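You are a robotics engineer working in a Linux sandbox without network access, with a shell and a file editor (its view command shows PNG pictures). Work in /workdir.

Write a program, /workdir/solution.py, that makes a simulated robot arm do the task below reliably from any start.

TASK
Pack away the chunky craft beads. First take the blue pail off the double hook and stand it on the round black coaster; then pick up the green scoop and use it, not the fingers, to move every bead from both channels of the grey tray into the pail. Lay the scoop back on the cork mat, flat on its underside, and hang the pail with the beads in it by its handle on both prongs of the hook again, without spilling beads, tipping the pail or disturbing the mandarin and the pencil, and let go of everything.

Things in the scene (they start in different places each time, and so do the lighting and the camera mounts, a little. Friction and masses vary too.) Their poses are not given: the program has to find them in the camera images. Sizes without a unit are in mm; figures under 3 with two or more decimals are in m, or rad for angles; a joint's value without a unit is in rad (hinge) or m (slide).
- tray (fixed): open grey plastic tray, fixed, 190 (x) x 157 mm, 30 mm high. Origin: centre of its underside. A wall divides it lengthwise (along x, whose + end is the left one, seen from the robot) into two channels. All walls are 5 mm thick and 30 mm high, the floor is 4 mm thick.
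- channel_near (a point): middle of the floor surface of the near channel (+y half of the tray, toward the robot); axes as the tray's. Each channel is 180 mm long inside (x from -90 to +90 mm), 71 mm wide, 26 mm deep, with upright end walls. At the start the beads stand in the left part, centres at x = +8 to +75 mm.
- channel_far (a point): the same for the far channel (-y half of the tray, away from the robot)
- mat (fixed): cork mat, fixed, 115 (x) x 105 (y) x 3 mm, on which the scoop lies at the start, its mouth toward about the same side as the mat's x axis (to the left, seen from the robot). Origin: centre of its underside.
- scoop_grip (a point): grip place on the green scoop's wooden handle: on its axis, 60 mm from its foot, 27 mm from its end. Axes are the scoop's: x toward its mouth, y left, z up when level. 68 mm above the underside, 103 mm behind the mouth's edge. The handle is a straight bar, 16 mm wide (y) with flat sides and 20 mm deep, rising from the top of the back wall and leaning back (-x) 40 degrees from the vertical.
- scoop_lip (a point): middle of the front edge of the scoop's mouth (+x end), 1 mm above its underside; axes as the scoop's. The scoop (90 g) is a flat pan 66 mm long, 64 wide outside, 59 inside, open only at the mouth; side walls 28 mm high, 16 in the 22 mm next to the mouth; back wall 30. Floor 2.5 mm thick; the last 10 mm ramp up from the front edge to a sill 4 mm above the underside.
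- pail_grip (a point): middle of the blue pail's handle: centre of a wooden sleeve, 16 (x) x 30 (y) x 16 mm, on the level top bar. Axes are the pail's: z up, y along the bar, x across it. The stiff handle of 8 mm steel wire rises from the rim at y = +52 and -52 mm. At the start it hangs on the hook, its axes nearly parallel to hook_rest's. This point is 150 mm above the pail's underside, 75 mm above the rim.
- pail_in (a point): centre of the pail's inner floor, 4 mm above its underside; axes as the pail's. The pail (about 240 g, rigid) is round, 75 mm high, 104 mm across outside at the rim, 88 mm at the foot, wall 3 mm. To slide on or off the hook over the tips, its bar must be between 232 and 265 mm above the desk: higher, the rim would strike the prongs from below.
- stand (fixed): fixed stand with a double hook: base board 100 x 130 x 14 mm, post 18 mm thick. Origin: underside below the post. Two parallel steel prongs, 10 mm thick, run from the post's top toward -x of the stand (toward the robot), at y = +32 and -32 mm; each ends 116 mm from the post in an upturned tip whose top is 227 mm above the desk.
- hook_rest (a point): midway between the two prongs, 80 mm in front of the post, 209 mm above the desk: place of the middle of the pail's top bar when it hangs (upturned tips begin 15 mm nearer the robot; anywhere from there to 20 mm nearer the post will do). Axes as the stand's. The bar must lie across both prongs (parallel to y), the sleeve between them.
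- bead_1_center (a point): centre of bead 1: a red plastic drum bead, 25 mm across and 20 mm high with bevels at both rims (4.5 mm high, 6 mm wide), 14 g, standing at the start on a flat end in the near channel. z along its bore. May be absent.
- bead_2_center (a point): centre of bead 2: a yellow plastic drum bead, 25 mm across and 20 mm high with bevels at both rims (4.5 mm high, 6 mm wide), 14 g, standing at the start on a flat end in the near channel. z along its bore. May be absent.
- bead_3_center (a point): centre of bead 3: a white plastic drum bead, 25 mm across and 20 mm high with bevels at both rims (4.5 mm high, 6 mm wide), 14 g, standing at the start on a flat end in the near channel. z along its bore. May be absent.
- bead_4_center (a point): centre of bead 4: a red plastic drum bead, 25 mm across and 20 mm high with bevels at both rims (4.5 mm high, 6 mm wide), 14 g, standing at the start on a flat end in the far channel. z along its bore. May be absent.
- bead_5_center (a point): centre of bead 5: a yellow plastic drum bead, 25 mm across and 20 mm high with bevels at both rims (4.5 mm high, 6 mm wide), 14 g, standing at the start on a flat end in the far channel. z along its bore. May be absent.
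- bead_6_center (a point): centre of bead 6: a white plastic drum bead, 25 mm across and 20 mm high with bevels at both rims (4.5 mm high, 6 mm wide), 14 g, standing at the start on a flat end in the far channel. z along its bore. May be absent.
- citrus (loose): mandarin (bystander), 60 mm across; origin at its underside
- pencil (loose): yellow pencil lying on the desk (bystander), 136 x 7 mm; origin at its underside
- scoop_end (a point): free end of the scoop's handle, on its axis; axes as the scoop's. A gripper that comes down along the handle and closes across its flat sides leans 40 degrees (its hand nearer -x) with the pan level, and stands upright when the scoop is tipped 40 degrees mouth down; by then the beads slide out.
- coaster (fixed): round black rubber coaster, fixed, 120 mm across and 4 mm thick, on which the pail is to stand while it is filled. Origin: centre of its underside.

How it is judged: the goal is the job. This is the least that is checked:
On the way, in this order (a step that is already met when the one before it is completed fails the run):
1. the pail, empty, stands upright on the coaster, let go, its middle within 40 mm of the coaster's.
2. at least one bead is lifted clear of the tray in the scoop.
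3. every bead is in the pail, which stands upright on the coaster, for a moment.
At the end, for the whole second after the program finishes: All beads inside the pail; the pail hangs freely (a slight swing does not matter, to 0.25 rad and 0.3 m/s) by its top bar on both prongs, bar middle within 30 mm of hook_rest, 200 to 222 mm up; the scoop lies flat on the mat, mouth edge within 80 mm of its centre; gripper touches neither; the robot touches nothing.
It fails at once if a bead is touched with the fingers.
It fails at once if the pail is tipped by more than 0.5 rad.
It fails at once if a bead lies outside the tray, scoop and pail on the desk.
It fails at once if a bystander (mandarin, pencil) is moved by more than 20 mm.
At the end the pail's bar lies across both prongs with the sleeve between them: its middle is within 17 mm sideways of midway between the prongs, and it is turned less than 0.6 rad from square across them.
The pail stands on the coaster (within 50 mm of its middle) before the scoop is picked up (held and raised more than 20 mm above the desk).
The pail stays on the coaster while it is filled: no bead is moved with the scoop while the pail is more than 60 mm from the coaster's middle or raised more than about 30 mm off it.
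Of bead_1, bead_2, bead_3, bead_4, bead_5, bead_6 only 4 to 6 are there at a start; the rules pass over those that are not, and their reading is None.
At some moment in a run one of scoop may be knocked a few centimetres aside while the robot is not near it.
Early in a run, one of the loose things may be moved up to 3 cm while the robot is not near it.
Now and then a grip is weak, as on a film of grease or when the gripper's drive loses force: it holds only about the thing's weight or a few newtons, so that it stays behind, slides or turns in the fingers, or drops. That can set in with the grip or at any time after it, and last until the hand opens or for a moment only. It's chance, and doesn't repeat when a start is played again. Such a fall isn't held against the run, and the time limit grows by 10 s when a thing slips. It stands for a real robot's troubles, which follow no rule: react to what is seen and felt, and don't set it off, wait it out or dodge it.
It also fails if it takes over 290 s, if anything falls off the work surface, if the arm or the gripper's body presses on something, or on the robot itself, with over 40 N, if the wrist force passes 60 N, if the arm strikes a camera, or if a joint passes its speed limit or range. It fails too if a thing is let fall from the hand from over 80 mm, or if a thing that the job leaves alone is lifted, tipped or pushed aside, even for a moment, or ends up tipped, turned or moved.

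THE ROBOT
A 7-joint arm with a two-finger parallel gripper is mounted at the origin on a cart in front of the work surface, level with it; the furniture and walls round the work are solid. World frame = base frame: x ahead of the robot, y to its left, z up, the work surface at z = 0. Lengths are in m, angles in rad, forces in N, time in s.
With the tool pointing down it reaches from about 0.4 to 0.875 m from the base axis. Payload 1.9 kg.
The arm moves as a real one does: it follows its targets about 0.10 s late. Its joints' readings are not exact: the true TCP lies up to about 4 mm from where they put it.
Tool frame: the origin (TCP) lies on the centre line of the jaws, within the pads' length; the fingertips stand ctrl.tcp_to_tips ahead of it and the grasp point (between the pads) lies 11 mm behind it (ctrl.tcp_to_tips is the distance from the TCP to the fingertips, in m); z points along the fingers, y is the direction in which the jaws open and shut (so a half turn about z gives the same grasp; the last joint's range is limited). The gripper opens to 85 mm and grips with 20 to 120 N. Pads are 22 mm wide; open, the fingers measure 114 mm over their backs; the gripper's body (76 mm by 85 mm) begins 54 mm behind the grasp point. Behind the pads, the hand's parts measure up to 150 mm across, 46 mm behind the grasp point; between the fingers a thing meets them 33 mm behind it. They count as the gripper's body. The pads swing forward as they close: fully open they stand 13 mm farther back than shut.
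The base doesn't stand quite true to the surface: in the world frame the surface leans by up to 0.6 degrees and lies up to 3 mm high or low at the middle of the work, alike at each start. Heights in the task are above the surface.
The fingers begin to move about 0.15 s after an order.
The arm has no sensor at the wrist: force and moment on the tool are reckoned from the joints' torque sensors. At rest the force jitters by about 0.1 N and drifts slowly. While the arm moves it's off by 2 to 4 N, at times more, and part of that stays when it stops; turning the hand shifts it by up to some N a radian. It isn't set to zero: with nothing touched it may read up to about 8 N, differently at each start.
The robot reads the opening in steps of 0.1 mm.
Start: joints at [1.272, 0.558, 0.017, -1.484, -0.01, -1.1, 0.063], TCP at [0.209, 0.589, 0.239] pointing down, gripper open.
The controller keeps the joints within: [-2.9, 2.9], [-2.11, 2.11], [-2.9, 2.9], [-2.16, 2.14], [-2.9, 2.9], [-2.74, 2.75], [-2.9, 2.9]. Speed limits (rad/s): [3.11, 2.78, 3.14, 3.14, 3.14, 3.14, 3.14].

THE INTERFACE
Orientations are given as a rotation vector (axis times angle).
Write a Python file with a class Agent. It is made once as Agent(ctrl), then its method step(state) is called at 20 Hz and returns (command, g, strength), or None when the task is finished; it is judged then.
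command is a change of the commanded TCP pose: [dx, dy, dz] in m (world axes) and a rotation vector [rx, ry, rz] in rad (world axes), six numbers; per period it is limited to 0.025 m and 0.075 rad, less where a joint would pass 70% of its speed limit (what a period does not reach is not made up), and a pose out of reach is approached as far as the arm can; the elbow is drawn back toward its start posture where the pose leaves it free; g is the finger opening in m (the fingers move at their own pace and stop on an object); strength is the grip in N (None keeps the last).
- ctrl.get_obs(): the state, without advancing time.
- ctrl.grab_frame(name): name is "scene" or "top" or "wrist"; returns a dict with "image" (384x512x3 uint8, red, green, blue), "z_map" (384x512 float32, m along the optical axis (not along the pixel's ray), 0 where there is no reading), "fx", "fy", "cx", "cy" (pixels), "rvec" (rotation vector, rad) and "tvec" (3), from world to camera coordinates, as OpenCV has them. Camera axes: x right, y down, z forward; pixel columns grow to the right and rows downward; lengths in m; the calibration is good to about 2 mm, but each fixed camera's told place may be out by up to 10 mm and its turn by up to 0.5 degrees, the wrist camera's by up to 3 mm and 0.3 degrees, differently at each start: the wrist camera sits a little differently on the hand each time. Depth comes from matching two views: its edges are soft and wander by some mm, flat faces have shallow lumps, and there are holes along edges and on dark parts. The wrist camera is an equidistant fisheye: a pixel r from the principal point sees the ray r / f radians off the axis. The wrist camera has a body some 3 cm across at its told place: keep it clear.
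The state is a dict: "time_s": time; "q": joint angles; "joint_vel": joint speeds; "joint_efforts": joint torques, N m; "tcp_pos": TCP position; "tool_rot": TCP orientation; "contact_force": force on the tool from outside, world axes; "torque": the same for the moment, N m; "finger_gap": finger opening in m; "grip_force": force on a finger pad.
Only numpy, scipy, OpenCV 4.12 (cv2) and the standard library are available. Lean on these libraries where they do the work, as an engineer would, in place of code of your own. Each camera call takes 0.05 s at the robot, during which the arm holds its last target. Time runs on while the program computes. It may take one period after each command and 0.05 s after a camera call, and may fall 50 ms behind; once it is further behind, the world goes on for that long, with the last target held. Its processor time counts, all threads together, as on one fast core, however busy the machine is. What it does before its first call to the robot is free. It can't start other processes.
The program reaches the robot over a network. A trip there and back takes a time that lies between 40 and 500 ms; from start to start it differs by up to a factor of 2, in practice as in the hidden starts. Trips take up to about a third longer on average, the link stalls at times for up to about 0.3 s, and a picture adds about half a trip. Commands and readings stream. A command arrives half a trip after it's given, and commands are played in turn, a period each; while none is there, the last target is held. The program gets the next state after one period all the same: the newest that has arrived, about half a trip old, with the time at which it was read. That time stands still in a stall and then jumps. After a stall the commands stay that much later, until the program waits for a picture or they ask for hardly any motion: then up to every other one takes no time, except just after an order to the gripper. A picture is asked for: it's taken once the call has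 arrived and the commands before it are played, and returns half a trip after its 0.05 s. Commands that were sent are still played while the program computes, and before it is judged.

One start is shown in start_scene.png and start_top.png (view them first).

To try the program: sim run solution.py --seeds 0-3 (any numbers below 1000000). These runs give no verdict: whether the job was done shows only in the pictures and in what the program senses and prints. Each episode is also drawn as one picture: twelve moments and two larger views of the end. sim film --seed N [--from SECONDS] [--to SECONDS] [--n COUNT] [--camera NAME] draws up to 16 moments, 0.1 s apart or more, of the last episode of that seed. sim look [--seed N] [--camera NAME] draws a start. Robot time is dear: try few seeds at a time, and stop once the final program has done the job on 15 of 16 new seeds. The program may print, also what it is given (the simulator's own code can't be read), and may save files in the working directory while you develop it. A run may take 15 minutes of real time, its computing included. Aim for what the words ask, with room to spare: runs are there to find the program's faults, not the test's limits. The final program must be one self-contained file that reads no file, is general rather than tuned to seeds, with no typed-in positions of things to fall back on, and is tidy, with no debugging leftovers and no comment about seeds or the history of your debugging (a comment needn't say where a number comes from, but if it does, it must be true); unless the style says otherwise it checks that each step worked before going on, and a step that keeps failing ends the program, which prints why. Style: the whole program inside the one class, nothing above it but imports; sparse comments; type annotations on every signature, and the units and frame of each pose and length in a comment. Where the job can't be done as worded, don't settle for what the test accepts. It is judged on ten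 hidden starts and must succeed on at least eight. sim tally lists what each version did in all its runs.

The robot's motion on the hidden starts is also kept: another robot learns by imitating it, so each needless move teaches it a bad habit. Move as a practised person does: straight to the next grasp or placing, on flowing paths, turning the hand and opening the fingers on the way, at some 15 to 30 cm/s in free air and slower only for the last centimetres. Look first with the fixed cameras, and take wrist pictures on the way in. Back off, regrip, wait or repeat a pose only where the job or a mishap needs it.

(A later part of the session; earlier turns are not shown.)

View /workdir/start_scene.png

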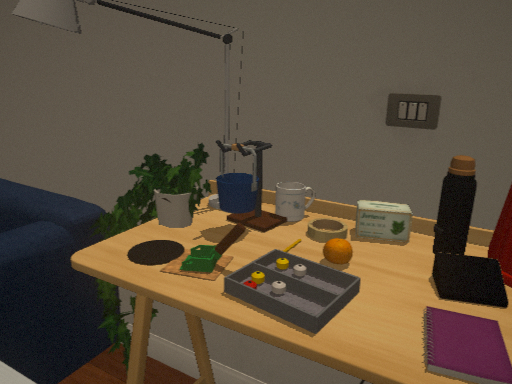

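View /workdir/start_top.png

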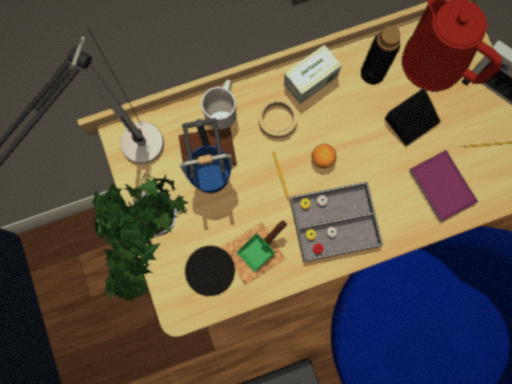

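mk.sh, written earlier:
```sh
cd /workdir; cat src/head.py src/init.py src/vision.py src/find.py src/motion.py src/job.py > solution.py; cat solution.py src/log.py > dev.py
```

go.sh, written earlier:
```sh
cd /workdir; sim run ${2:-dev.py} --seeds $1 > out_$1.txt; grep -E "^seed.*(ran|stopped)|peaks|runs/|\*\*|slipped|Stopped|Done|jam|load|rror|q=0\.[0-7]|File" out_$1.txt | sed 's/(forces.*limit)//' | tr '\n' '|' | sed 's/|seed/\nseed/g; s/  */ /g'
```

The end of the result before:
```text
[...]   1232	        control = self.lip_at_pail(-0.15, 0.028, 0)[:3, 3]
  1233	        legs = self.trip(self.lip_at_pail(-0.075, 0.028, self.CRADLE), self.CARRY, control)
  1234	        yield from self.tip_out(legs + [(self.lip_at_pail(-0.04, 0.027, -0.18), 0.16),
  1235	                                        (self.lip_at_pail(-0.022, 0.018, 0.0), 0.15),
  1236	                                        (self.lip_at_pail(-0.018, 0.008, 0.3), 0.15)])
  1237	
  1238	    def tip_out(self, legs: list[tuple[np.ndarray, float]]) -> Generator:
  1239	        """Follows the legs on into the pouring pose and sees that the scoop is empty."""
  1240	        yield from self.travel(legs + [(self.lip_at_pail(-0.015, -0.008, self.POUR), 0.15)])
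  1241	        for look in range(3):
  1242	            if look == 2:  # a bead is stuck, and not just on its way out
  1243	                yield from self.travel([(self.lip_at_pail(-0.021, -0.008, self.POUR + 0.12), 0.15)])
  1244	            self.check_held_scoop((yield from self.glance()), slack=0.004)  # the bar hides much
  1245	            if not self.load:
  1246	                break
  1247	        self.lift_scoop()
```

```bash
cd /workdir && cat src/head.py src/init.py src/vision.py
```

```bash
cd /workdir && cat src/find.py src/motion.py
```

```bash
cd /workdir && cat src/job.py
```

```bash
cd /workdir && cat src/log.py go.sh mk.sh ed.py inj.py; sim tally
```

```text
import itertools
from collections import deque
from contextlib import suppress
from types import SimpleNamespace
from typing import Callable, Generator, Iterable, Optional, Sequence

import cv2
import numpy as np
from scipy.optimize import least_squares
from scipy.spatial import ConvexHull
from scipy.spatial.transform import Rotation, Slerp


class Agent:
    """Moves the pail to the coaster, scoops the beads into it and hangs it up again.

    Lengths are in m, angles in rad, forces in N, times in s. A pose is a 4x4 matrix, in the
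    world frame unless its comment says otherwise. The things' frames, all with z up:
    pail: middle of the sleeve, y along the bar;  hook: hook_rest, x toward the post;
    scoop: underside below the middle of the lip, x out of the mouth;
    tray, mat, coaster: centre of the underside, the tray's x toward the beads' end.
    """

    class Failure(Exception):
        """The job cannot go on."""

    class Mishap(Exception):
        """The thing in the hand has slid, turned, dropped or met something."""

    PERIOD = 0.05
    FAST, CARRY, LIFT, NEAR, TOUCH = 0.28, 0.22, 0.14, 0.09, 0.03  # m/s
    TURN_RATE = 0.97  # rad/s
    OPEN, GRIP = 0.046, 80.0  # finger gap (m) and grip (N) for taking either handle
    TRIES = 4

    # Heights (m) above the desk
    TRAY_FLOOR, MAT_TOP, COASTER_TOP, HOOK_HEIGHT = 0.004, 0.003, 0.004, 0.209
    # z (m) in the pail's frame
    PAIL_RIM, PAIL_FOOT = -0.075, -0.15
    # m, hook frame: z of the bar as it passes over the tips, x at which it is clear of them
    HOOK_LIFT, HOOK_CLEAR = 0.041, -0.065
    # m, tray frame: y of the channels' middles, x of their end walls, x at which the lip enters
    CHANNEL_Y, CHANNEL_END, ENTRY = 0.038, 0.09, -0.015
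    # The scoop's pitch (rad) while it carries beads and while it pours
    CRADLE, POUR = -0.22, 0.91
    # How far the held scoop may be from where it is thought to be (m and rad, its own axes)
    HELD_LEEWAY = (0.01, 0.004, 0.01, 0.005, 0.1, 0.005)

    def __init__(self, ctrl: object) -> None:
        self.ctrl = ctrl
        self.rays: dict[str, np.ndarray] = {}
        self.depth_gain = 1.0  # corrects the scale of the wrist camera's depth
        # Tool axes at scoop_grip, in the scoop's frame; the camera is on the side of the mouth
        self.scoop_grip = self.pose((-0.103, 0, 0.068), pitch=-np.radians(40), roll=np.pi)
        # TCP poses for grasping, in the frame of the thing
        self.scoop_grasp = self.scoop_grip @ self.pose((0, 0, 0.008))
        self.pail_grasp = self.pose((0, 0, -0.015), yaw=np.pi / 2, roll=np.pi)
        self.build_shapes()
        self.held: Optional[np.ndarray] = None  # pose of the thing in the hand, tool frame
        self.departure: list[tuple[np.ndarray, float]] = []  # legs with which the next trip begins
        self.carry_on: Callable[[], bool] = lambda: False  # whether to go on if the grip weakens
        self.settling = 0  # periods for which the pads, just shut, may still press the thing down
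        self.hook: Optional[np.ndarray] = None
        self.beads: Optional[np.ndarray] = None  # (x, y) in m, tray frame; None until seen
        self.unsure = False  # whether a mishap may have scattered them
        self.clutter = np.empty((0, 3))  # points (m) on what lies around the scoop's handle
        self.load = 0  # beads in the scoop
        self.gap, self.strength = self.OPEN, self.GRIP
        self.state = ctrl.get_obs()
        self.free_force = self.state["contact_force"]  # the reading with nothing touched
        self.target = self.tcp()  # commanded TCP pose
        self.tool_in_camera = np.linalg.inv(self.look("wrist").eye) @ self.target
        self.job = self.run()

    def step(self, state: dict) -> Optional[tuple[np.ndarray, float, float]]:
        self.state = state
        try:
            return next(self.job, None)
        except self.Failure as reason:
            print(f"Stopped: {reason}.")
            return None

    # ---------------------------------------------------------------- geometry

    @staticmethod
    def pose(xyz: Sequence[float] = (0, 0, 0), yaw: float = 0.0, pitch: float = 0.0,
             roll: float = 0.0) -> np.ndarray:
        """Pose at xyz (m); a positive pitch (rad) lowers the x axis."""
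        pose = np.eye(4)
        pose[:3, :3] = Rotation.from_euler("ZYX", [yaw, pitch, roll]).as_matrix()
        pose[:3, 3] = xyz
        return pose

    @staticmethod
    def from_rotvec(xyz: np.ndarray, rotvec: np.ndarray) -> np.ndarray:
        pose = np.eye(4)
        pose[:3, :3] = cv2.Rodrigues(np.asarray(rotvec, float))[0]
        pose[:3, 3] = xyz
        return pose

    @staticmethod
    def shifted(pose: np.ndarray, offset: Sequence[float]) -> np.ndarray:
        """The pose moved by offset (m, world axes)."""
        moved = pose.copy()
        moved[:3, 3] += offset
        return moved

    @staticmethod
    def world(pose: np.ndarray, points: np.ndarray) -> np.ndarray:
        return np.asarray(points) @ pose[:3, :3].T + pose[:3, 3]

    @staticmethod
    def local(pose: np.ndarray, points: np.ndarray) -> np.ndarray:
        return (points - pose[:3, 3]) @ pose[:3, :3]

    @staticmethod
    def yaw_of(pose: np.ndarray) -> float:
        return float(np.arctan2(-pose[0, 1], pose[1, 1]))

    @staticmethod
    def tilt_of(pose: np.ndarray) -> float:
        return float(np.arccos(np.clip(pose[2, 2], -1, 1)))

    @staticmethod
    def angle_between(a: np.ndarray, b: np.ndarray) -> float:
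        return float(np.arccos(np.clip((np.sum(a[:3, :3] * b[:3, :3]) - 1) / 2, -1, 1)))

    # ---------------------------------------------------------------- shapes (m, own frames)

    @staticmethod
    def box(xs: Sequence[float], ys: Sequence[float], zs: Sequence[float]) -> np.ndarray:
        return np.array(list(itertools.product(xs, ys, zs)), float)

    @staticmethod
    def ring(radius: float, z: float) -> np.ndarray:
        turn = np.linspace(0, 2 * np.pi, 32, endpoint=False)
        return np.c_[radius * np.cos(turn), radius * np.sin(turn), np.full(32, z)]

    @staticmethod
    def solid_distance(parts: list[np.ndarray]) -> Callable[[np.ndarray, np.ndarray], np.ndarray]:
        """Signed distance to those faces of convex parts (given by corners) that an eye can see."""
        hulls = [np.unique(ConvexHull(part).equations.round(9), axis=0) for part in parts]

        def distance(points: np.ndarray, eye: np.ndarray) -> np.ndarray:
            each = []
            for faces in hulls:
                beyond = faces[:, :3] @ points.T + faces[:, 3:]
                seen = faces[:, :3] @ eye + faces[:, 3] > 0
                front = beyond[seen].max(0, initial=-1)
                each.append(front + np.copysign(beyond[~seen].max(0, initial=0), front))
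            return np.choose(np.abs(each).argmin(0), each)

        return distance

    @staticmethod
    def rod_distance(points: np.ndarray, start: Sequence[float], end: Sequence[float],
                     radius: float) -> np.ndarray:
        axis, rel = np.subtract(end, start), points - start
        along = np.clip(rel @ axis / (axis @ axis), 0, 1)
        return np.linalg.norm(rel - along[:, None] * axis, axis=1) - radius

    def pail_distance(self, points: np.ndarray) -> np.ndarray:
        radial, z = np.hypot(points[:, 0], points[:, 1]), points[:, 2]
        off_wall = np.abs(radial - 0.0505 - (z + 0.075) * 8 / 75) - 0.0015
        wall = np.maximum(off_wall, np.abs(z + 0.1125) - 0.0375)
        floor = np.maximum(radial - 0.042, z + 0.146)
        return np.minimum.reduce([wall, floor, self.bail_distance(points)])

    def bail_distance(self, points: np.ndarray) -> np.ndarray:
        """Signed distance to the pail's handle: sleeve, bar and legs."""
        folded = np.c_[points[:, 0], np.abs(points[:, 1]), points[:, 2]]
        sleeve = np.abs(points) - (0.005, 0.012, 0.005)
        sleeve = np.linalg.norm(np.maximum(sleeve, 0), axis=1) + np.minimum(sleeve.max(1), 0)
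        return np.minimum.reduce([
            sleeve - 0.003,
            self.rod_distance(folded, (0, 0, 0), (0, 0.052, 0), 0.004),
            self.rod_distance(folded, (0, 0.052, 0), (0, 0.052, -0.075), 0.004)])

    def handle_distance(self, points: np.ndarray) -> np.ndarray:
        """Signed distance to the scoop's handle."""
        inner = self.local(self.scoop_grip, points) - (0, 0, 0.0115)
        return (np.abs(inner) - (0.01, 0.008, 0.0385)).max(1)

    def hook_distance(self, points: np.ndarray) -> np.ndarray:
        folded = np.c_[points[:, 0], np.abs(points[:, 1]), points[:, 2]]
        bend, root = (-0.013, 0.032, -0.008), (0.08, 0.032, -0.004)
        return np.minimum.reduce([
            self.rod_distance(folded, (-0.035, 0.032, 0.015), bend, 0.005),
            self.rod_distance(folded, bend, root, 0.005),
            self.rod_distance(folded, root, (0.08, 0, -0.004), 0.006),
            self.rod_distance(folded, (0.08, 0, -0.004), (0.08, 0, -0.19), 0.009)])

    def build_shapes(self) -> None:
        """Each shape has convex parts that make its outline and a signed distance."""
        def prism(profile: list[tuple[float, float]], y0: float, y1: float) -> np.ndarray:
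            return np.array([(x, y, z) for x, z in profile for y in (y0, y1)])

        side = [(0, 0), (0, 0.004), (-0.003, 0.011), (-0.024, 0.028), (-0.066, 0.028), (-0.066, 0)]
        floor = [(0, 0), (0, 0.001), (-0.008, 0.003), (-0.066, 0.0025), (-0.066, 0)]
        pan = [prism(floor, -0.032, 0.032),
               prism(side, 0.0295, 0.032), prism(side, -0.032, -0.0295),
               self.box((-0.066, -0.0635), (-0.032, 0.032), (0, 0.03))]
        handle = self.world(self.scoop_grip,
                            self.box((-0.01, 0.01), (-0.008, 0.008), (-0.027, 0.05)))
        self.scoop_shape = SimpleNamespace(parts=pan, distance=self.solid_distance(pan + [handle]))
        self.scoop_corners = np.vstack(pan + [handle])
        self.pan_rim = self.box((-0.066, -0.033, 0), (-0.032, 0, 0.032), (0,))
        self.tray_shape = SimpleNamespace(
            parts=[self.box((-0.095, 0.095), (-0.0785, 0.0785), (0, 0.03))],
            distance=lambda points, eye: points[:, 2] - self.TRAY_FLOOR)
        self.pail_shape = SimpleNamespace(
            parts=[np.vstack([self.ring(0.052, -0.075), self.ring(0.044, -0.15)])],
            distance=lambda points, eye: self.pail_distance(points))
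        self.coaster_shape = SimpleNamespace(
            parts=[np.vstack([self.ring(0.06, 0), self.ring(0.06, self.COASTER_TOP)])],
            distance=lambda points, eye: points[:, 2] - self.COASTER_TOP)
        self.hook_shape = SimpleNamespace(
            parts=[], distance=lambda points, eye: self.hook_distance(points))

    # ---------------------------------------------------------------- pictures

    def look(self, camera: str) -> SimpleNamespace:
        """Takes a picture; its points (m) and the camera's pose are in the world frame."""
        frame = self.ctrl.grab_frame(camera)
        self.state = self.ctrl.get_obs()
        if camera not in self.rays:
            rows, cols = np.indices(frame["z_map"].shape)
            x, y = (cols - frame["cx"]) / frame["fx"], (rows - frame["cy"]) / frame["fy"]
            if camera == "wrist":
                off_axis = np.hypot(x, y) + 1e-9
                x, y = np.array([x, y]) * np.tan(off_axis) / off_axis
            self.rays[camera] = np.dstack([x, y, np.ones_like(x)]).astype(np.float32)
        eye = np.linalg.inv(self.from_rotvec(frame["tvec"], frame["rvec"]))
        rays = self.rays[camera]
        depth = frame["z_map"] * np.float32(self.depth_gain if camera == "wrist" else 1)
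        points = cv2.transform(rays * depth[..., None], eye[:3])
        image = cv2.GaussianBlur(frame["image"].astype(np.float32), (3, 3), 0.6) + 1
        red, green, blue = cv2.split(image)
        kernel = np.ones((3, 3), np.uint8)
        step = cv2.morphologyEx(depth, cv2.MORPH_GRADIENT, kernel)
        return SimpleNamespace(
            frame=frame, eye=eye, rays=rays, depth=depth, points=points, image=image,
            solid=(depth > 0) & (step < 0.03 * depth),
            green=(green > np.maximum(1.28 * red - 12, 1.06 * red + 3)) & (green > 1.2 * blue + 3),
            blue=(blue > 1.18 * red) & (blue > 1.1 * green) & (blue > red + 9),
            warm=red > 1.35 * blue)

    def correct_depth(self, view: SimpleNamespace, gain: float) -> None:
        self.depth_gain *= gain
        view.points = view.eye[:3, 3] + (view.points - view.eye[:3, 3]) * gain

    @staticmethod
    def grown(mask: np.ndarray, pixels: int) -> np.ndarray:
        return cv2.dilate(mask.astype(np.uint8), np.ones((2 * pixels + 1,) * 2, np.uint8)) > 0

    @staticmethod
    def largest(mask: np.ndarray) -> np.ndarray:
        count, labels, stats, _ = cv2.connectedComponentsWithStats(mask.astype(np.uint8))
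        return labels == 1 + np.argmax(stats[1:, cv2.CC_STAT_AREA]) if count > 1 else mask

    @staticmethod
    def thinned(rows: np.ndarray, most: int) -> np.ndarray:
        return rows[np.linspace(0, len(rows) - 1, min(most, len(rows))).astype(int)]

    def border(self, view: SimpleNamespace, inside: np.ndarray, outside: np.ndarray) -> np.ndarray:
        """Rays (camera frame, at depth 1) along the border between two masks."""
        rays = []
        for a, b in ((np.s_[1:], np.s_[:-1]), (np.s_[:, 1:], np.s_[:, :-1])):
            across = (inside[a] & outside[b]) | (outside[a] & inside[b])
            rays.append((view.rays[a][across] + view.rays[b][across])[:, :2] / 2)
        return np.vstack(rays).astype(float)

    def outline_distance(self, view: SimpleNamespace, shape: SimpleNamespace, pose: np.ndarray,
                         rays: np.ndarray) -> np.ndarray:
        """How far (m, at the thing's depth) each ray passes outside the shape's outline."""
        distances = []
        for part in shape.parts:
            corners = self.local(view.eye, self.world(pose, part))
            flat = corners[:, :2] / np.maximum(corners[:, 2:], 0.02)
            hull = flat[cv2.convexHull(flat.astype(np.float32), returnPoints=False)[:, 0]]
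            edges = np.diff(hull, axis=0, append=hull[:1])
            normals = edges[:, ::-1] * (1, -1) / (np.hypot(*edges.T)[:, None] + 1e-12)
            beyond = normals @ rays.T - np.sum(normals * hull, 1)[:, None]
            distances.append(beyond.max(0) * corners[:, 2].mean())
        return np.min(distances, 0)

    def fit(self, view: SimpleNamespace, shape: SimpleNamespace, guess: np.ndarray,
            points: np.ndarray, rays: np.ndarray, leeway: Sequence[float],
            gain_leeway: float = 0.0) -> SimpleNamespace:
        """Fits a shape to depth points and outline rays.

        leeway: how far it may plausibly lie from the guess, along (m) and about (rad) its own
        axes; gain_leeway: the same for the scale of the depth readings. Returns the pose, that
        scale, and as its quality the share of the data that lies within 3 mm of the shape.
        """
        points, rays = self.thinned(points, 300).astype(float), self.thinned(rays, 200)
        if len(points) + len(rays) < 40:
            return SimpleNamespace(pose=guess, gain=1.0, quality=0.0)
        leeway = np.r_[leeway, gain_leeway]
        eye = view.eye[:3, 3]
        offsets = points - eye

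        def misses(change: np.ndarray) -> np.ndarray:
            step = change * leeway
            pose = guess @ self.from_rotvec(step[:3], step[3:6])
            miss = shape.distance(self.local(pose, points + step[6] * offsets), self.local(pose, eye))
            if len(rays):
                miss = np.r_[miss, self.outline_distance(view, shape, pose, rays)]
            return miss

        def residuals(change: np.ndarray, scale: float) -> np.ndarray:
            miss = misses(change) / scale
            return np.r_[miss / (1 + miss ** 2) ** 0.375, 2 * change]

        change = np.zeros(7)
        for scale in (0.005, 0.0012):
            change = least_squares(residuals, change, args=(scale,), max_nfev=10, ftol=1e-3).x
        step = change * leeway
        return SimpleNamespace(pose=guess @ self.from_rotvec(step[:3], step[3:6]), gain=1 + step[6],
                               quality=float(np.mean(np.abs(misses(change)) < 0.003)))
```

```text
    # ---------------------------------------------------------------- finding things

    def survey(self) -> None:
        """Rough poses of all things, from a plan view made of the top camera's picture."""
        view, cell = self.look("top"), 0.002
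        on_desk = view.solid & (np.abs(view.points[..., 2]) < 0.03) & (view.points[..., 0] > 0.3)
        level = np.median(view.points[on_desk][:, 2])
        view.points[..., 2] -= level
        grid = np.dstack(np.meshgrid(np.arange(0.3, 0.9, cell), np.arange(-0.75, 0.75, cell),
                                     [0.01], indexing="ij"))
        seen, lens = self.local(view.eye, grid), view.frame
        pixels = seen[..., :2] / seen[..., 2:] * (lens["fx"], lens["fy"]) + (lens["cx"], lens["cy"])
        pixels = pixels.astype(np.float32)
        tint = np.log(cv2.GaussianBlur(view.image, (0, 0), 0.8) / np.median(view.image[on_desk], 0))
        red, green, blue = cv2.split(cv2.remap(tint, pixels, None, cv2.INTER_LINEAR))
        height = np.where(view.depth > 0, view.points[..., 2], 0)
        low = np.abs(cv2.remap(height, pixels, None, cv2.INTER_NEAREST, borderValue=1) - 0.01) < 0.035

        def rectangle(name: str, mask: np.ndarray, length: float, width: float) -> np.ndarray:
            mask = cv2.morphologyEx(mask.astype(np.uint8), cv2.MORPH_OPEN, np.ones((5, 5), np.uint8))
            found = []
            for contour in cv2.findContours(mask, cv2.RETR_EXTERNAL, cv2.CHAIN_APPROX_SIMPLE)[0]:
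                (col, row), sides, degrees = cv2.minAreaRect(contour)
                misfit = np.abs(np.log(np.sort(sides) * cell / (width, length) + 1e-9)).sum()
                centre = grid[0, 0] + (row * cell, col * cell, -grid[0, 0, 2])
                yaw = np.radians(90 - ((degrees + 45) % 90 - 45))
                found.append((misfit, self.pose(centre, yaw)))
            if not found or min(f[0] for f in found) > 0.45:
                raise self.Failure(f"the top camera does not show the {name}")
            return min(found, key=lambda f: f[0])[1]

        def best_match(feature: np.ndarray, template: np.ndarray) -> tuple[float, np.ndarray]:
            score = cv2.filter2D(feature.astype(np.float32), -1, template.astype(np.float32))
            return float(score.max()), np.unravel_index(score.argmax(), score.shape)

        def contrast(edge: np.ndarray) -> np.ndarray:
            """Template from the signed distance (m) to an outline."""
            inner, outer = (edge < 0) & (edge > -0.02), (edge > 0) & (edge < 0.012)
            return inner / inner.sum() - outer / outer.sum()

        pan = low & (green - red > 0.3) & (blue - red > 0.35) & (green - blue > -0.35)
        self.scoop = rectangle("scoop", pan, 0.066, 0.064) @ self.pose((0.033, 0, self.MAT_TOP))
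        self.tray = rectangle("tray", low & (blue - red > 0.22) & (blue - red < 1) & ~pan, 0.19, 0.157)

        dx, dy = np.mgrid[-45:46, -45:46] * cell
        score, at = best_match(low * np.clip(-(red + green) / 2, 0, 1.2),
                               contrast(np.hypot(dx, dy) - 0.06))
        if score < 0.4:
            raise self.Failure("the top camera does not show the coaster")
        self.coaster = self.pose((*grid[at][:2], 0))

        near = np.linalg.norm(grid - self.world(self.scoop, (-0.033, 0, 0)), axis=-1) < 0.13
        cork = near * low * np.maximum(np.clip((red - green) / 0.1, 0, 1), self.grown(pan, 2))
        window = np.ix_(near.any(1), near.any(0))
        matches = []
        for yaw in np.pi / 2 + np.arange(-0.48, 0.5, 0.06):
            along, across = dx * np.cos(yaw) + dy * np.sin(yaw), dy * np.cos(yaw) - dx * np.sin(yaw)
            edge = np.maximum(np.abs(along) - 0.0575, np.abs(across) - 0.0525)
            matches.append((*best_match(cork[window], contrast(edge)), yaw))
        score, at, yaw = max(matches, key=lambda m: m[0])
        if score < 0.25:
            raise self.Failure("the top camera does not show the mat")
        self.mat = self.pose((*grid[window][at][:2], 0), yaw)

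        in_reach = (view.points[..., 0] > 0.3) & (np.abs(height - 0.12) < 0.1)
        blue_parts = (tint[..., 2] - tint[..., 0] > 0.75) & (tint[..., 2] - tint[..., 1] > 0.4)
        body = self.largest(self.grown(blue_parts & in_reach, 4)) & blue_parts
        if np.sum(body & view.solid) < 50:
            raise self.Failure("the top camera does not show the pail")
        guess = self.pose((*np.median(view.points[body & view.solid], 0)[:2], self.HOOK_HEIGHT))
        filled = cv2.fillConvexPoly(np.zeros(body.shape, np.uint8),
                                    cv2.convexHull(cv2.findNonZero(body.astype(np.uint8))), 1) > 0
        self.pail = self.fit(view, self.pail_shape, guess, np.empty((0, 3)),
                             self.border(view, filled, ~filled), (0.03, 0.03, 0, 0, 0, 0)).pose

    def hand_pixels(self, view: SimpleNamespace) -> np.ndarray:
        return self.grown((view.depth > 0) & (view.depth < 0.155), 4)

    @staticmethod
    def desk_level(view: SimpleNamespace, place: np.ndarray) -> float:
        """World z (m) of the desk around a pose."""
        points = view.points[view.solid & view.warm]
        away = np.linalg.norm(points[:, :2] - place[:2, 3], axis=1)
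        heights = points[(away > 0.075) & (away < 0.13) & (np.abs(points[:, 2]) < 0.012), 2]
        return float(np.median(heights)) if len(heights) > 100 else float(place[2, 3])

    def fit_pail(self, view: SimpleNamespace, guess: np.ndarray, leeway: Sequence[float],
                 gain_leeway: float = 0.0) -> SimpleNamespace:
        inner = self.local(guess, view.points)
        about = (np.hypot(inner[..., 0], inner[..., 1]) < 0.11) & (np.abs(inner[..., 2] + 0.1) < 0.1)
        body = view.blue & self.grown(view.blue & view.solid & about, 6)
        bail = view.points[view.solid & about & ~view.blue & (inner[..., 2] > -0.03)]
        bail = bail[self.bail_distance(self.local(guess, bail)) < 0.006]
        rays = self.border(view, body, view.warm & ~self.hand_pixels(view))
        rays = rays[self.outline_distance(view, self.pail_shape, guess, rays) > -0.012]
        points = np.vstack([self.thinned(view.points[body & view.solid & about], 170),
                            self.thinned(bail, 130)])
        return self.fit(view, self.pail_shape, guess, points, rays, leeway, gain_leeway)

    def find_pail(self, view: SimpleNamespace) -> SimpleNamespace:
        """The pail, hanging or standing near where it was last."""
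        body = view.blue & view.solid & (view.points[..., 2] > 0) & (view.points[..., 2] < 0.2)
        body &= np.linalg.norm(view.points[..., :2] - self.pail[:2, 3], axis=-1) < 0.2
        if body.sum() < 300:
            return SimpleNamespace(pose=self.pail, gain=1.0, quality=0.0)
        points = view.points[body]
        centre = np.percentile(points[:, :2], (2, 98), axis=0).mean(0)
        guess = self.pose((*centre, np.percentile(points[:, 2], 99) + 0.075), self.yaw_of(self.pail))
        guess = self.fit(view, self.pail_shape, guess, points, np.empty((0, 2)),
                         (0.03, 0.03, 0.005, 0.02, 0.02, 0)).pose
        inner = self.local(guess, view.points)
        top = inner[view.solid & (np.hypot(inner[..., 0], inner[..., 1]) < 0.06)
                    & (np.abs(inner[..., 2]) < 0.02)]
        spread = 0.7 if guess[2, 3] > 0.19 else np.pi / 2  # on the hook, prongs cross the bar
        turns = [self.pose(yaw=yaw) for yaw in np.arange(-spread, spread, 0.03)]

        def sharpness(turn: np.ndarray) -> float:
            x, y, _ = self.local(turn, top).T
            bar = np.histogram(x, np.arange(-0.009, 0.01, 0.001), weights=np.abs(y))[0]
            return float(np.convolve(bar, np.hanning(9)).max())

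        guess = guess @ max(turns, key=sharpness)
        if not -2.45 < self.yaw_of(guess) < 0.7:  # of its two like yaws, the one the hand can take
            guess = guess @ self.pose(yaw=np.pi)
        return self.fit_pail(view, guess, (0.01, 0.01, 0.01, 0.05, 0.05, 0.2),
                             0.02 if self.hook is None else 0.0)

    def find_hook(self, view: SimpleNamespace) -> SimpleNamespace:
        """The prongs on which the pail hangs."""
        guess = self.pose(self.pail[:3, 3], self.yaw_of(self.pail))
        inner = self.local(guess, view.points)
        points = view.points[view.solid & (np.abs(inner - (0.025, 0, 0)) < (0.08, 0.06, 0.025)).all(-1)]
        points = points[self.bail_distance(self.local(self.pail, points)) > 0.005]
        fits = []
        for along in (0, -0.02, 0.015):  # the pail may hang off the middle
            fits.append(self.fit(view, self.hook_shape, guess @ self.pose((along, 0, 0)), points,
                                 np.empty((0, 2)), (0.02, 0.02, 0.01, 0, 0, 0.2)))
            if fits[-1].quality > 0.95:
                break
        return max(fits, key=lambda fit: fit.quality)

    def find_coaster(self, view: SimpleNamespace) -> SimpleNamespace:
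        away = np.linalg.norm(view.points - self.coaster[:3, 3], axis=-1)
        middle, around = view.solid & (away < 0.035), view.solid & (np.abs(away - 0.1) < 0.02)
        if min(middle.sum(), around.sum()) < 50:
            return SimpleNamespace(pose=self.coaster, gain=1.0, quality=0.0)
        red = view.image[..., 0]
        dark = red < 0.8 * np.median(red[middle]) + 0.2 * np.median(red[around])
        rays = self.border(view, dark & ~self.grown(view.green, 2), ~dark)
        guess = self.coaster
        for margin in (0.025, 0.005):
            rays = rays[np.abs(self.outline_distance(view, self.coaster_shape, guess, rays)) < margin]
            found = self.fit(view, self.coaster_shape, guess, self.thinned(view.points[middle], 30),
                             rays, (0.03, 0.03, 0.01, 0, 0, 0))
            guess = found.pose
        found.quality *= min(len(rays) / 150, 1)
        return found

    def fit_scoop(self, view: SimpleNamespace, guess: np.ndarray,
                  leeway: Sequence[float]) -> SimpleNamespace:
        middle = self.world(guess, (-0.033, 0, 0.01))
        reach = np.linalg.norm(view.points - middle, axis=-1)
        about = view.solid & (reach < 0.12)
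        pan = view.green & self.grown(view.green & view.solid & (reach < 0.07), 4)
        wood = view.points[about & view.warm & ~self.hand_pixels(view)]
        inner = self.local(guess, wood)
        wood = wood[(self.handle_distance(inner) < 0.008) & (inner[:, 2] > 0.035)]
        # Where something nearer covers the pan, its border is not the pan's outline
        known = (pan & (view.depth > 0)).astype(np.float32)
        pan_depth = cv2.blur(view.depth * known, (15, 15)) / (cv2.blur(known, (15, 15)) + 1e-3)
        cover = self.grown(~pan & (view.depth > 0) & (view.depth < pan_depth - 0.007), 4)
        rays = self.border(view, pan, ~(pan | cover | self.hand_pixels(view)))
        points = np.vstack([self.thinned(view.points[pan & about], 230), self.thinned(wood, 70)])
        return self.fit(view, self.scoop_shape, guess, points, rays, leeway)

    def find_scoop(self, view: SimpleNamespace, in_hand: bool = False) -> SimpleNamespace:
        """The scoop near where it was last: loose in any attitude, or slid and turned in the hand."""
        green = view.green & view.solid & (view.points[..., 2] > -0.02)
        green &= np.linalg.norm(view.points - self.scoop[:3, 3], axis=-1) < 0.25
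        _, labels, stats, _ = cv2.connectedComponentsWithStats(self.grown(green, 1).astype(np.uint8))
        patches = [green & (labels == i) for i in np.flatnonzero(stats[:, cv2.CC_STAT_AREA] > 300) if i]
        if not patches:
            return SimpleNamespace(pose=self.scoop, gain=1.0, quality=0.0)
        # Leaves are a yellower green than the scoop
        pan = max(patches, key=lambda patch: np.median(np.log(view.image[patch]) @ (-2, 1, 1)))
        around = np.linalg.norm(view.points[green] - view.points[pan].mean(0), axis=1) < 0.06
        points = self.thinned(view.points[green][around], 150)
        middle = points.mean(0)
        redness = view.image[..., 0] / view.image[..., 1]
        brown = view.solid & view.warm & (redness > 1.25) & (redness < 2.3) & (view.points[..., 2] > 0.012)
        brown &= np.linalg.norm(view.points - middle, axis=-1) < 0.12
        wood = self.thinned(view.points[brown & self.largest(self.grown(brown, 2))], 100)

        def misfit(pose: np.ndarray) -> float:
            eye = self.local(pose, view.eye[:3, 3])
            off_pan = np.abs(self.scoop_shape.distance(self.local(pose, points), eye))
            off_handle = np.abs(self.handle_distance(self.local(pose, wood)))
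            unlikely = 0.0006 * self.angle_between(pose, self.scoop)
            return float(np.minimum(np.r_[off_pan, off_handle], 0.015).mean()) + unlikely

        centred = self.pose((0.037, 0, -0.008))
        if in_hand:  # the pads leave it free only to slide and turn in their own plane
            x, _, z = self.local(self.scoop, middle)
            guess = min((self.scoop @ self.pose((x, 0, z), pitch=turn) @ centred
                         for turn in np.arange(-1.0, 1.05, 0.1)), key=misfit)
            return self.fit_scoop(view, guess, self.HELD_LEEWAY)
        leeway, fits = (0.02, 0.02, 0.02, 0.15, 0.15, 0.3), []
        if misfit(self.scoop) < 0.004:
            found = self.fit_scoop(view, self.scoop, leeway)
            if found.quality > 0.9:
                return found
        guesses = [self.pose(middle, yaw, pitch) @ centred
                   for pitch in (0, 0.5, -0.5) for yaw in np.arange(-np.pi, np.pi, 0.26)]
        if len(wood) > 30:  # any roll about the handle as it is seen
            axis = np.linalg.svd(wood - wood.mean(0), full_matrices=False)[2][0]
            axis *= np.sign((middle - wood.mean(0)) @ axis)
            sight = wood.mean(0) - view.eye[:3, 3]
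            grip = wood.mean(0) + 0.007 * sight / np.linalg.norm(sight)
            grip += axis * (np.min((wood - grip) @ axis) + 0.025)
            along = self.from_rotvec(grip, Rotation.align_vectors([axis], [(0, 0, 1)])[0].as_rotvec())
            guesses += [along @ self.pose(yaw=roll) @ np.linalg.inv(self.scoop_grip)
                        for roll in np.arange(0, 2 * np.pi, 0.2)]
        for guess in sorted(guesses, key=misfit)[:3]:
            fits.append(self.fit_scoop(view, self.fit_scoop(view, guess, leeway).pose, leeway))
            if fits[-1].quality > 0.88:
                break
        return max(fits, key=lambda fit: fit.quality)

    def find_tray(self, view: SimpleNamespace) -> SimpleNamespace:
        hidden = self.hand_pixels(view) | self.grown(view.green, 4)
        guess = self.tray
        x, y, z = np.moveaxis(self.local(guess, view.points), -1, 0)
        beyond = np.maximum(np.abs(x) - 0.095, np.abs(y) - 0.0785)
        low = view.solid & ~hidden & (np.abs(z) < 0.015)
        inside, around = low & (beyond < -0.015), low & (beyond > 0.015) & (beyond < 0.05)
        if min(inside.sum(), around.sum()) < 200:
            return SimpleNamespace(pose=guess, gain=1.0, quality=0.0)
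        warmth = np.log(view.image[..., 0] / view.image[..., 2])
        grey = warmth < (np.median(warmth[inside]) + np.median(warmth[around])) / 2
        rays = self.border(view, grey & ~hidden & ~view.blue, ~grey)
        for margin in (0.015, 0.004):
            x, y, z = np.moveaxis(self.local(guess, view.points), -1, 0)
            floor = (np.abs(x) < 0.08) & (np.abs(np.abs(y) - self.CHANNEL_Y) < 0.025)
            floor &= view.solid & grey & ~hidden & (np.abs(z - self.TRAY_FLOOR) < margin * 0.7)
            rays = rays[np.abs(self.outline_distance(view, self.tray_shape, guess, rays)) < margin]
            found = self.fit(view, self.tray_shape, guess, view.points[floor], rays,
                             (0.02, 0.02, 0.02, 0.005, 0.005, 0.1), 0.02)
            guess = found.pose
        return found

    @staticmethod
    def bead_centres(points: np.ndarray) -> np.ndarray:
        """Centres (x, y in m) of the beads that the points, seen from above, belong to."""
        cell, size = 0.001, 220
        plan = np.zeros((size, size), np.uint8)
        plan[tuple((points[:, :2] / cell + size / 2).astype(int).T)] = 1
        plan = cv2.morphologyEx(plan, cv2.MORPH_CLOSE, np.ones((4, 4), np.uint8))
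        disc = cv2.circle(np.zeros((23, 23), np.float32), (11, 11), 11, 1, -1)
        centres = []
        while True:
            _, cover, _, (col, row) = cv2.minMaxLoc(cv2.filter2D(plan, cv2.CV_32F, disc / disc.sum()))
            if cover < 0.33:
                return (np.reshape(centres, (-1, 2)) - size / 2) * cell
            centres.append((row, col))
            cv2.circle(plan, (col, row), 14, 0, -1)

    def beads_in_tray(self, view: SimpleNamespace) -> np.ndarray:
        """Bead centres (x, y in m, tray frame)."""
        inner = self.local(self.tray, view.points[view.solid & ~self.grown(view.green, 3)])
        x, y, z = inner.T
        inside = (np.abs(x) < 0.085) & (np.abs(np.abs(y) - self.CHANNEL_Y) < 0.0305)
        return self.bead_centres(inner[inside & (z > 0.015) & (z < 0.034)])

    def beads_in_scoop(self, view: SimpleNamespace) -> int:
        inner = self.local(self.scoop, view.points[view.solid & ~view.green])
        x, y, z = inner.T
        inside = (x > -0.06) & (x < 0.005) & (np.abs(y) < 0.029) & (z > 0.008) & (z < 0.05)
        inner = inner[inside]
        return len(self.bead_centres(inner[self.handle_distance(inner) > 0.004]))

    # ---------------------------------------------------------------- motion
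    # A leg is a pose for here() and the speed (m/s) at which to go there.

    def tcp(self) -> np.ndarray:
        return self.from_rotvec(self.state["tcp_pos"], self.state["tool_rot"])

    def in_tool(self) -> np.ndarray:
        return np.eye(4) if self.held is None else self.held

    def here(self) -> np.ndarray:
        """Commanded pose of the thing in the hand, or of the TCP if the hand is empty."""
        return self.target @ self.in_tool()

    def command(self, target: np.ndarray) -> tuple[np.ndarray, float, float]:
        turn = Rotation.from_matrix(target[:3, :3] @ self.target[:3, :3].T).as_rotvec()
        change = np.r_[target[:3, 3] - self.target[:3, 3], turn]
        self.target = target
        return change, self.gap, self.strength

    def wait(self, seconds: float, until: Callable[[], bool] = lambda: False) -> Generator:
        for _ in range(round(seconds / self.PERIOD)):
            if until():
                return
            yield self.command(self.target)

    def trip(self, end: np.ndarray, speed: float,
             control: Optional[np.ndarray] = None) -> list[tuple[np.ndarray, float]]:
        """Legs for the departure and then a parabola that is drawn toward the control point (m).

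        By default it arches over the lower end. The hand turns evenly, and never through the
        heading that lies beyond the last joint's range.
        """
        legs, self.departure = self.departure, []
        start = legs[-1][0] if legs else self.here()
        if control is None:
            low, high = sorted((start[:3, 3], end[:3, 3]), key=lambda point: point[2])
            control = np.r_[0.75 * low[:2] + 0.25 * high[:2], high[2] + 0.005]
        upright = (self.pose(roll=np.pi) @ self.in_tool())[:3, :3]
        turns = Rotation.from_matrix([start[:3, :3] @ upright.T, end[:3, :3] @ upright.T]).as_rotvec()
        for share in np.linspace(0, 1, 13)[1:]:
            rest = 1 - share
            pose = self.from_rotvec(
                rest ** 2 * start[:3, 3] + 2 * share * rest * control + share ** 2 * end[:3, 3],
                rest * turns[0] + share * turns[1])
            pose[:3, :3] = pose[:3, :3] @ upright
            legs.append((pose, speed))
        return legs

    def plan(self, legs: Iterable[tuple[np.ndarray, float]]) -> np.ndarray:
        """TCP poses, one a period, along the legs, with corners, start and stop smoothed."""
        to_tool = np.linalg.inv(self.in_tool())
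        poses, times = [self.here()], [0.0]
        for pose, speed in legs:
            length = max(np.linalg.norm((pose - poses[-1])[:3, 3]),
                         np.linalg.norm(((pose - poses[-1]) @ to_tool)[:3, 3]))
            turn = self.angle_between(pose, poses[-1])
            times.append(times[-1] + max(length / speed, turn / self.TURN_RATE, 1e-3))
            poses.append(pose)
        poses = np.array(poses)
        window = np.hanning(10)[1:-1]
        ticks = np.arange(2 - len(window), np.ceil(times[-1] / self.PERIOD) + len(window))
        ticks = np.clip(ticks * self.PERIOD, 0, times[-1])
        turns = Slerp(times, Rotation.from_matrix(poses[:, :3, :3]))(ticks).as_matrix()
        track = [*turns.reshape(-1, 9).T, *(np.interp(ticks, times, x) for x in poses[:, :3, 3].T)]
        track = np.transpose([np.convolve(row, window / window.sum(), "valid") for row in track])
        path = np.tile(np.eye(4), (len(track), 1, 1))
        path[:, :3, :3] = Rotation.from_matrix(track[:, :9].reshape(-1, 3, 3)).as_matrix()
        path[:, :3, 3] = track[:, 9:]
        return path @ to_tool

    def move(self, legs: Iterable[tuple[np.ndarray, float]], limit: float = 15.0) -> Generator:
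        """Follows the legs. If the force jumps by limit (N), gives way and returns False."""
        recent: deque[np.ndarray] = deque(maxlen=10)
        for target in self.plan(legs):
            if self.held is not None and not (self.firm() or self.holding() and self.carry_on()):
                raise self.Mishap
            force = self.state["contact_force"]
            recent.append(force)
            push = np.linalg.norm(force - self.free_force)
            self.settling -= 1
            jump = min(push, np.linalg.norm(force - recent[0]))
            if push > 36 or (self.settling < 0 and (jump > limit or push > 27)):
                yield from self.give_way()
                return False
            yield self.command(target)
        return True

    def give_way(self) -> Generator:
        """Takes the target back to where the hand really is, and a little off what it met."""
        push = self.state["contact_force"] - self.free_force
        start, end = self.target, self.shifted(self.tcp(), 0.002 * push / np.linalg.norm(push))
        turn = Rotation.from_matrix(start[:3, :3].T @ end[:3, :3]).as_rotvec()
        shift = self.local(start, end[:3, 3])
        steps = int(max(np.linalg.norm(shift) / 0.014, np.linalg.norm(turn) / 0.05)) + 1
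        for share in np.arange(1, steps + 1) / steps:
            yield self.command(start @ self.from_rotvec(share * shift, share * turn))

    def travel(self, legs: Iterable[tuple[np.ndarray, float]]) -> Generator:
        """A move that should meet nothing."""
        if not (yield from self.move(legs, 18.0)):
            raise self.Failure("the arm met something on its way") if self.held is None else self.Mishap

    def glance(self) -> Generator:
        """Returns a wrist picture, with the TCP pose at which it was taken."""
        view = self.look("wrist")
        view.tcp = view.eye @ self.tool_in_camera
        if (np.linalg.norm((view.tcp - self.target)[:3, 3]) > 0.012
                or self.angle_between(view.tcp, self.target) > 0.05):
            # The controller cut a command short, so the sum of the commands no longer holds
            yield from self.wait(0.6)
            self.target = self.tcp()
        self.free_force = self.state["contact_force"]
        return view

    def holding(self) -> bool:
        return 0.011 < self.state["finger_gap"] < 0.029

    def firm(self) -> bool:
        return self.holding() and self.state["grip_force"] > 0.7 * self.strength

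    def take(self, thing: np.ndarray, grasp: np.ndarray, carry_on: Callable[[], bool]) -> Generator:
        """Comes in along the fingers and closes on the thing."""
        goal = thing @ grasp
        if (yield from self.move([(goal @ self.pose((0, 0, -0.055)), self.CARRY),
                                  (goal @ self.pose((0, 0, -0.015)), self.LIFT), (goal, 0.07)])):
            self.gap = 0.0
            yield from self.wait(1.3, self.firm)
        if not self.firm():
            yield from self.let_go()
            raise self.Mishap
        self.held, self.taken_at, self.carry_on = np.linalg.inv(grasp), thing, carry_on
        self.settling = 14

    def carried(self) -> float:
        """How far (m) the thing has been taken across the desk since it was gripped."""
        return float(np.linalg.norm((self.here() - self.taken_at)[:2, 3]))

    def put(self, legs: list[tuple[np.ndarray, float]]) -> Generator:
        """Sets the thing down at the last leg's pose and lets go."""
        if not (yield from self.move(legs, 12.0)):
            if np.linalg.norm((self.here() - legs[-1][0])[:3, 3]) > 0.01:
                raise self.Mishap
        yield from self.let_go()

    def let_go(self) -> Generator:
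        self.held, self.gap, self.strength = None, self.OPEN, self.GRIP
        yield from self.wait(1.5, lambda: self.state["finger_gap"] > 0.02)
        self.departure = [(self.target @ self.pose((0, 0, -0.055)), 0.18)]
```

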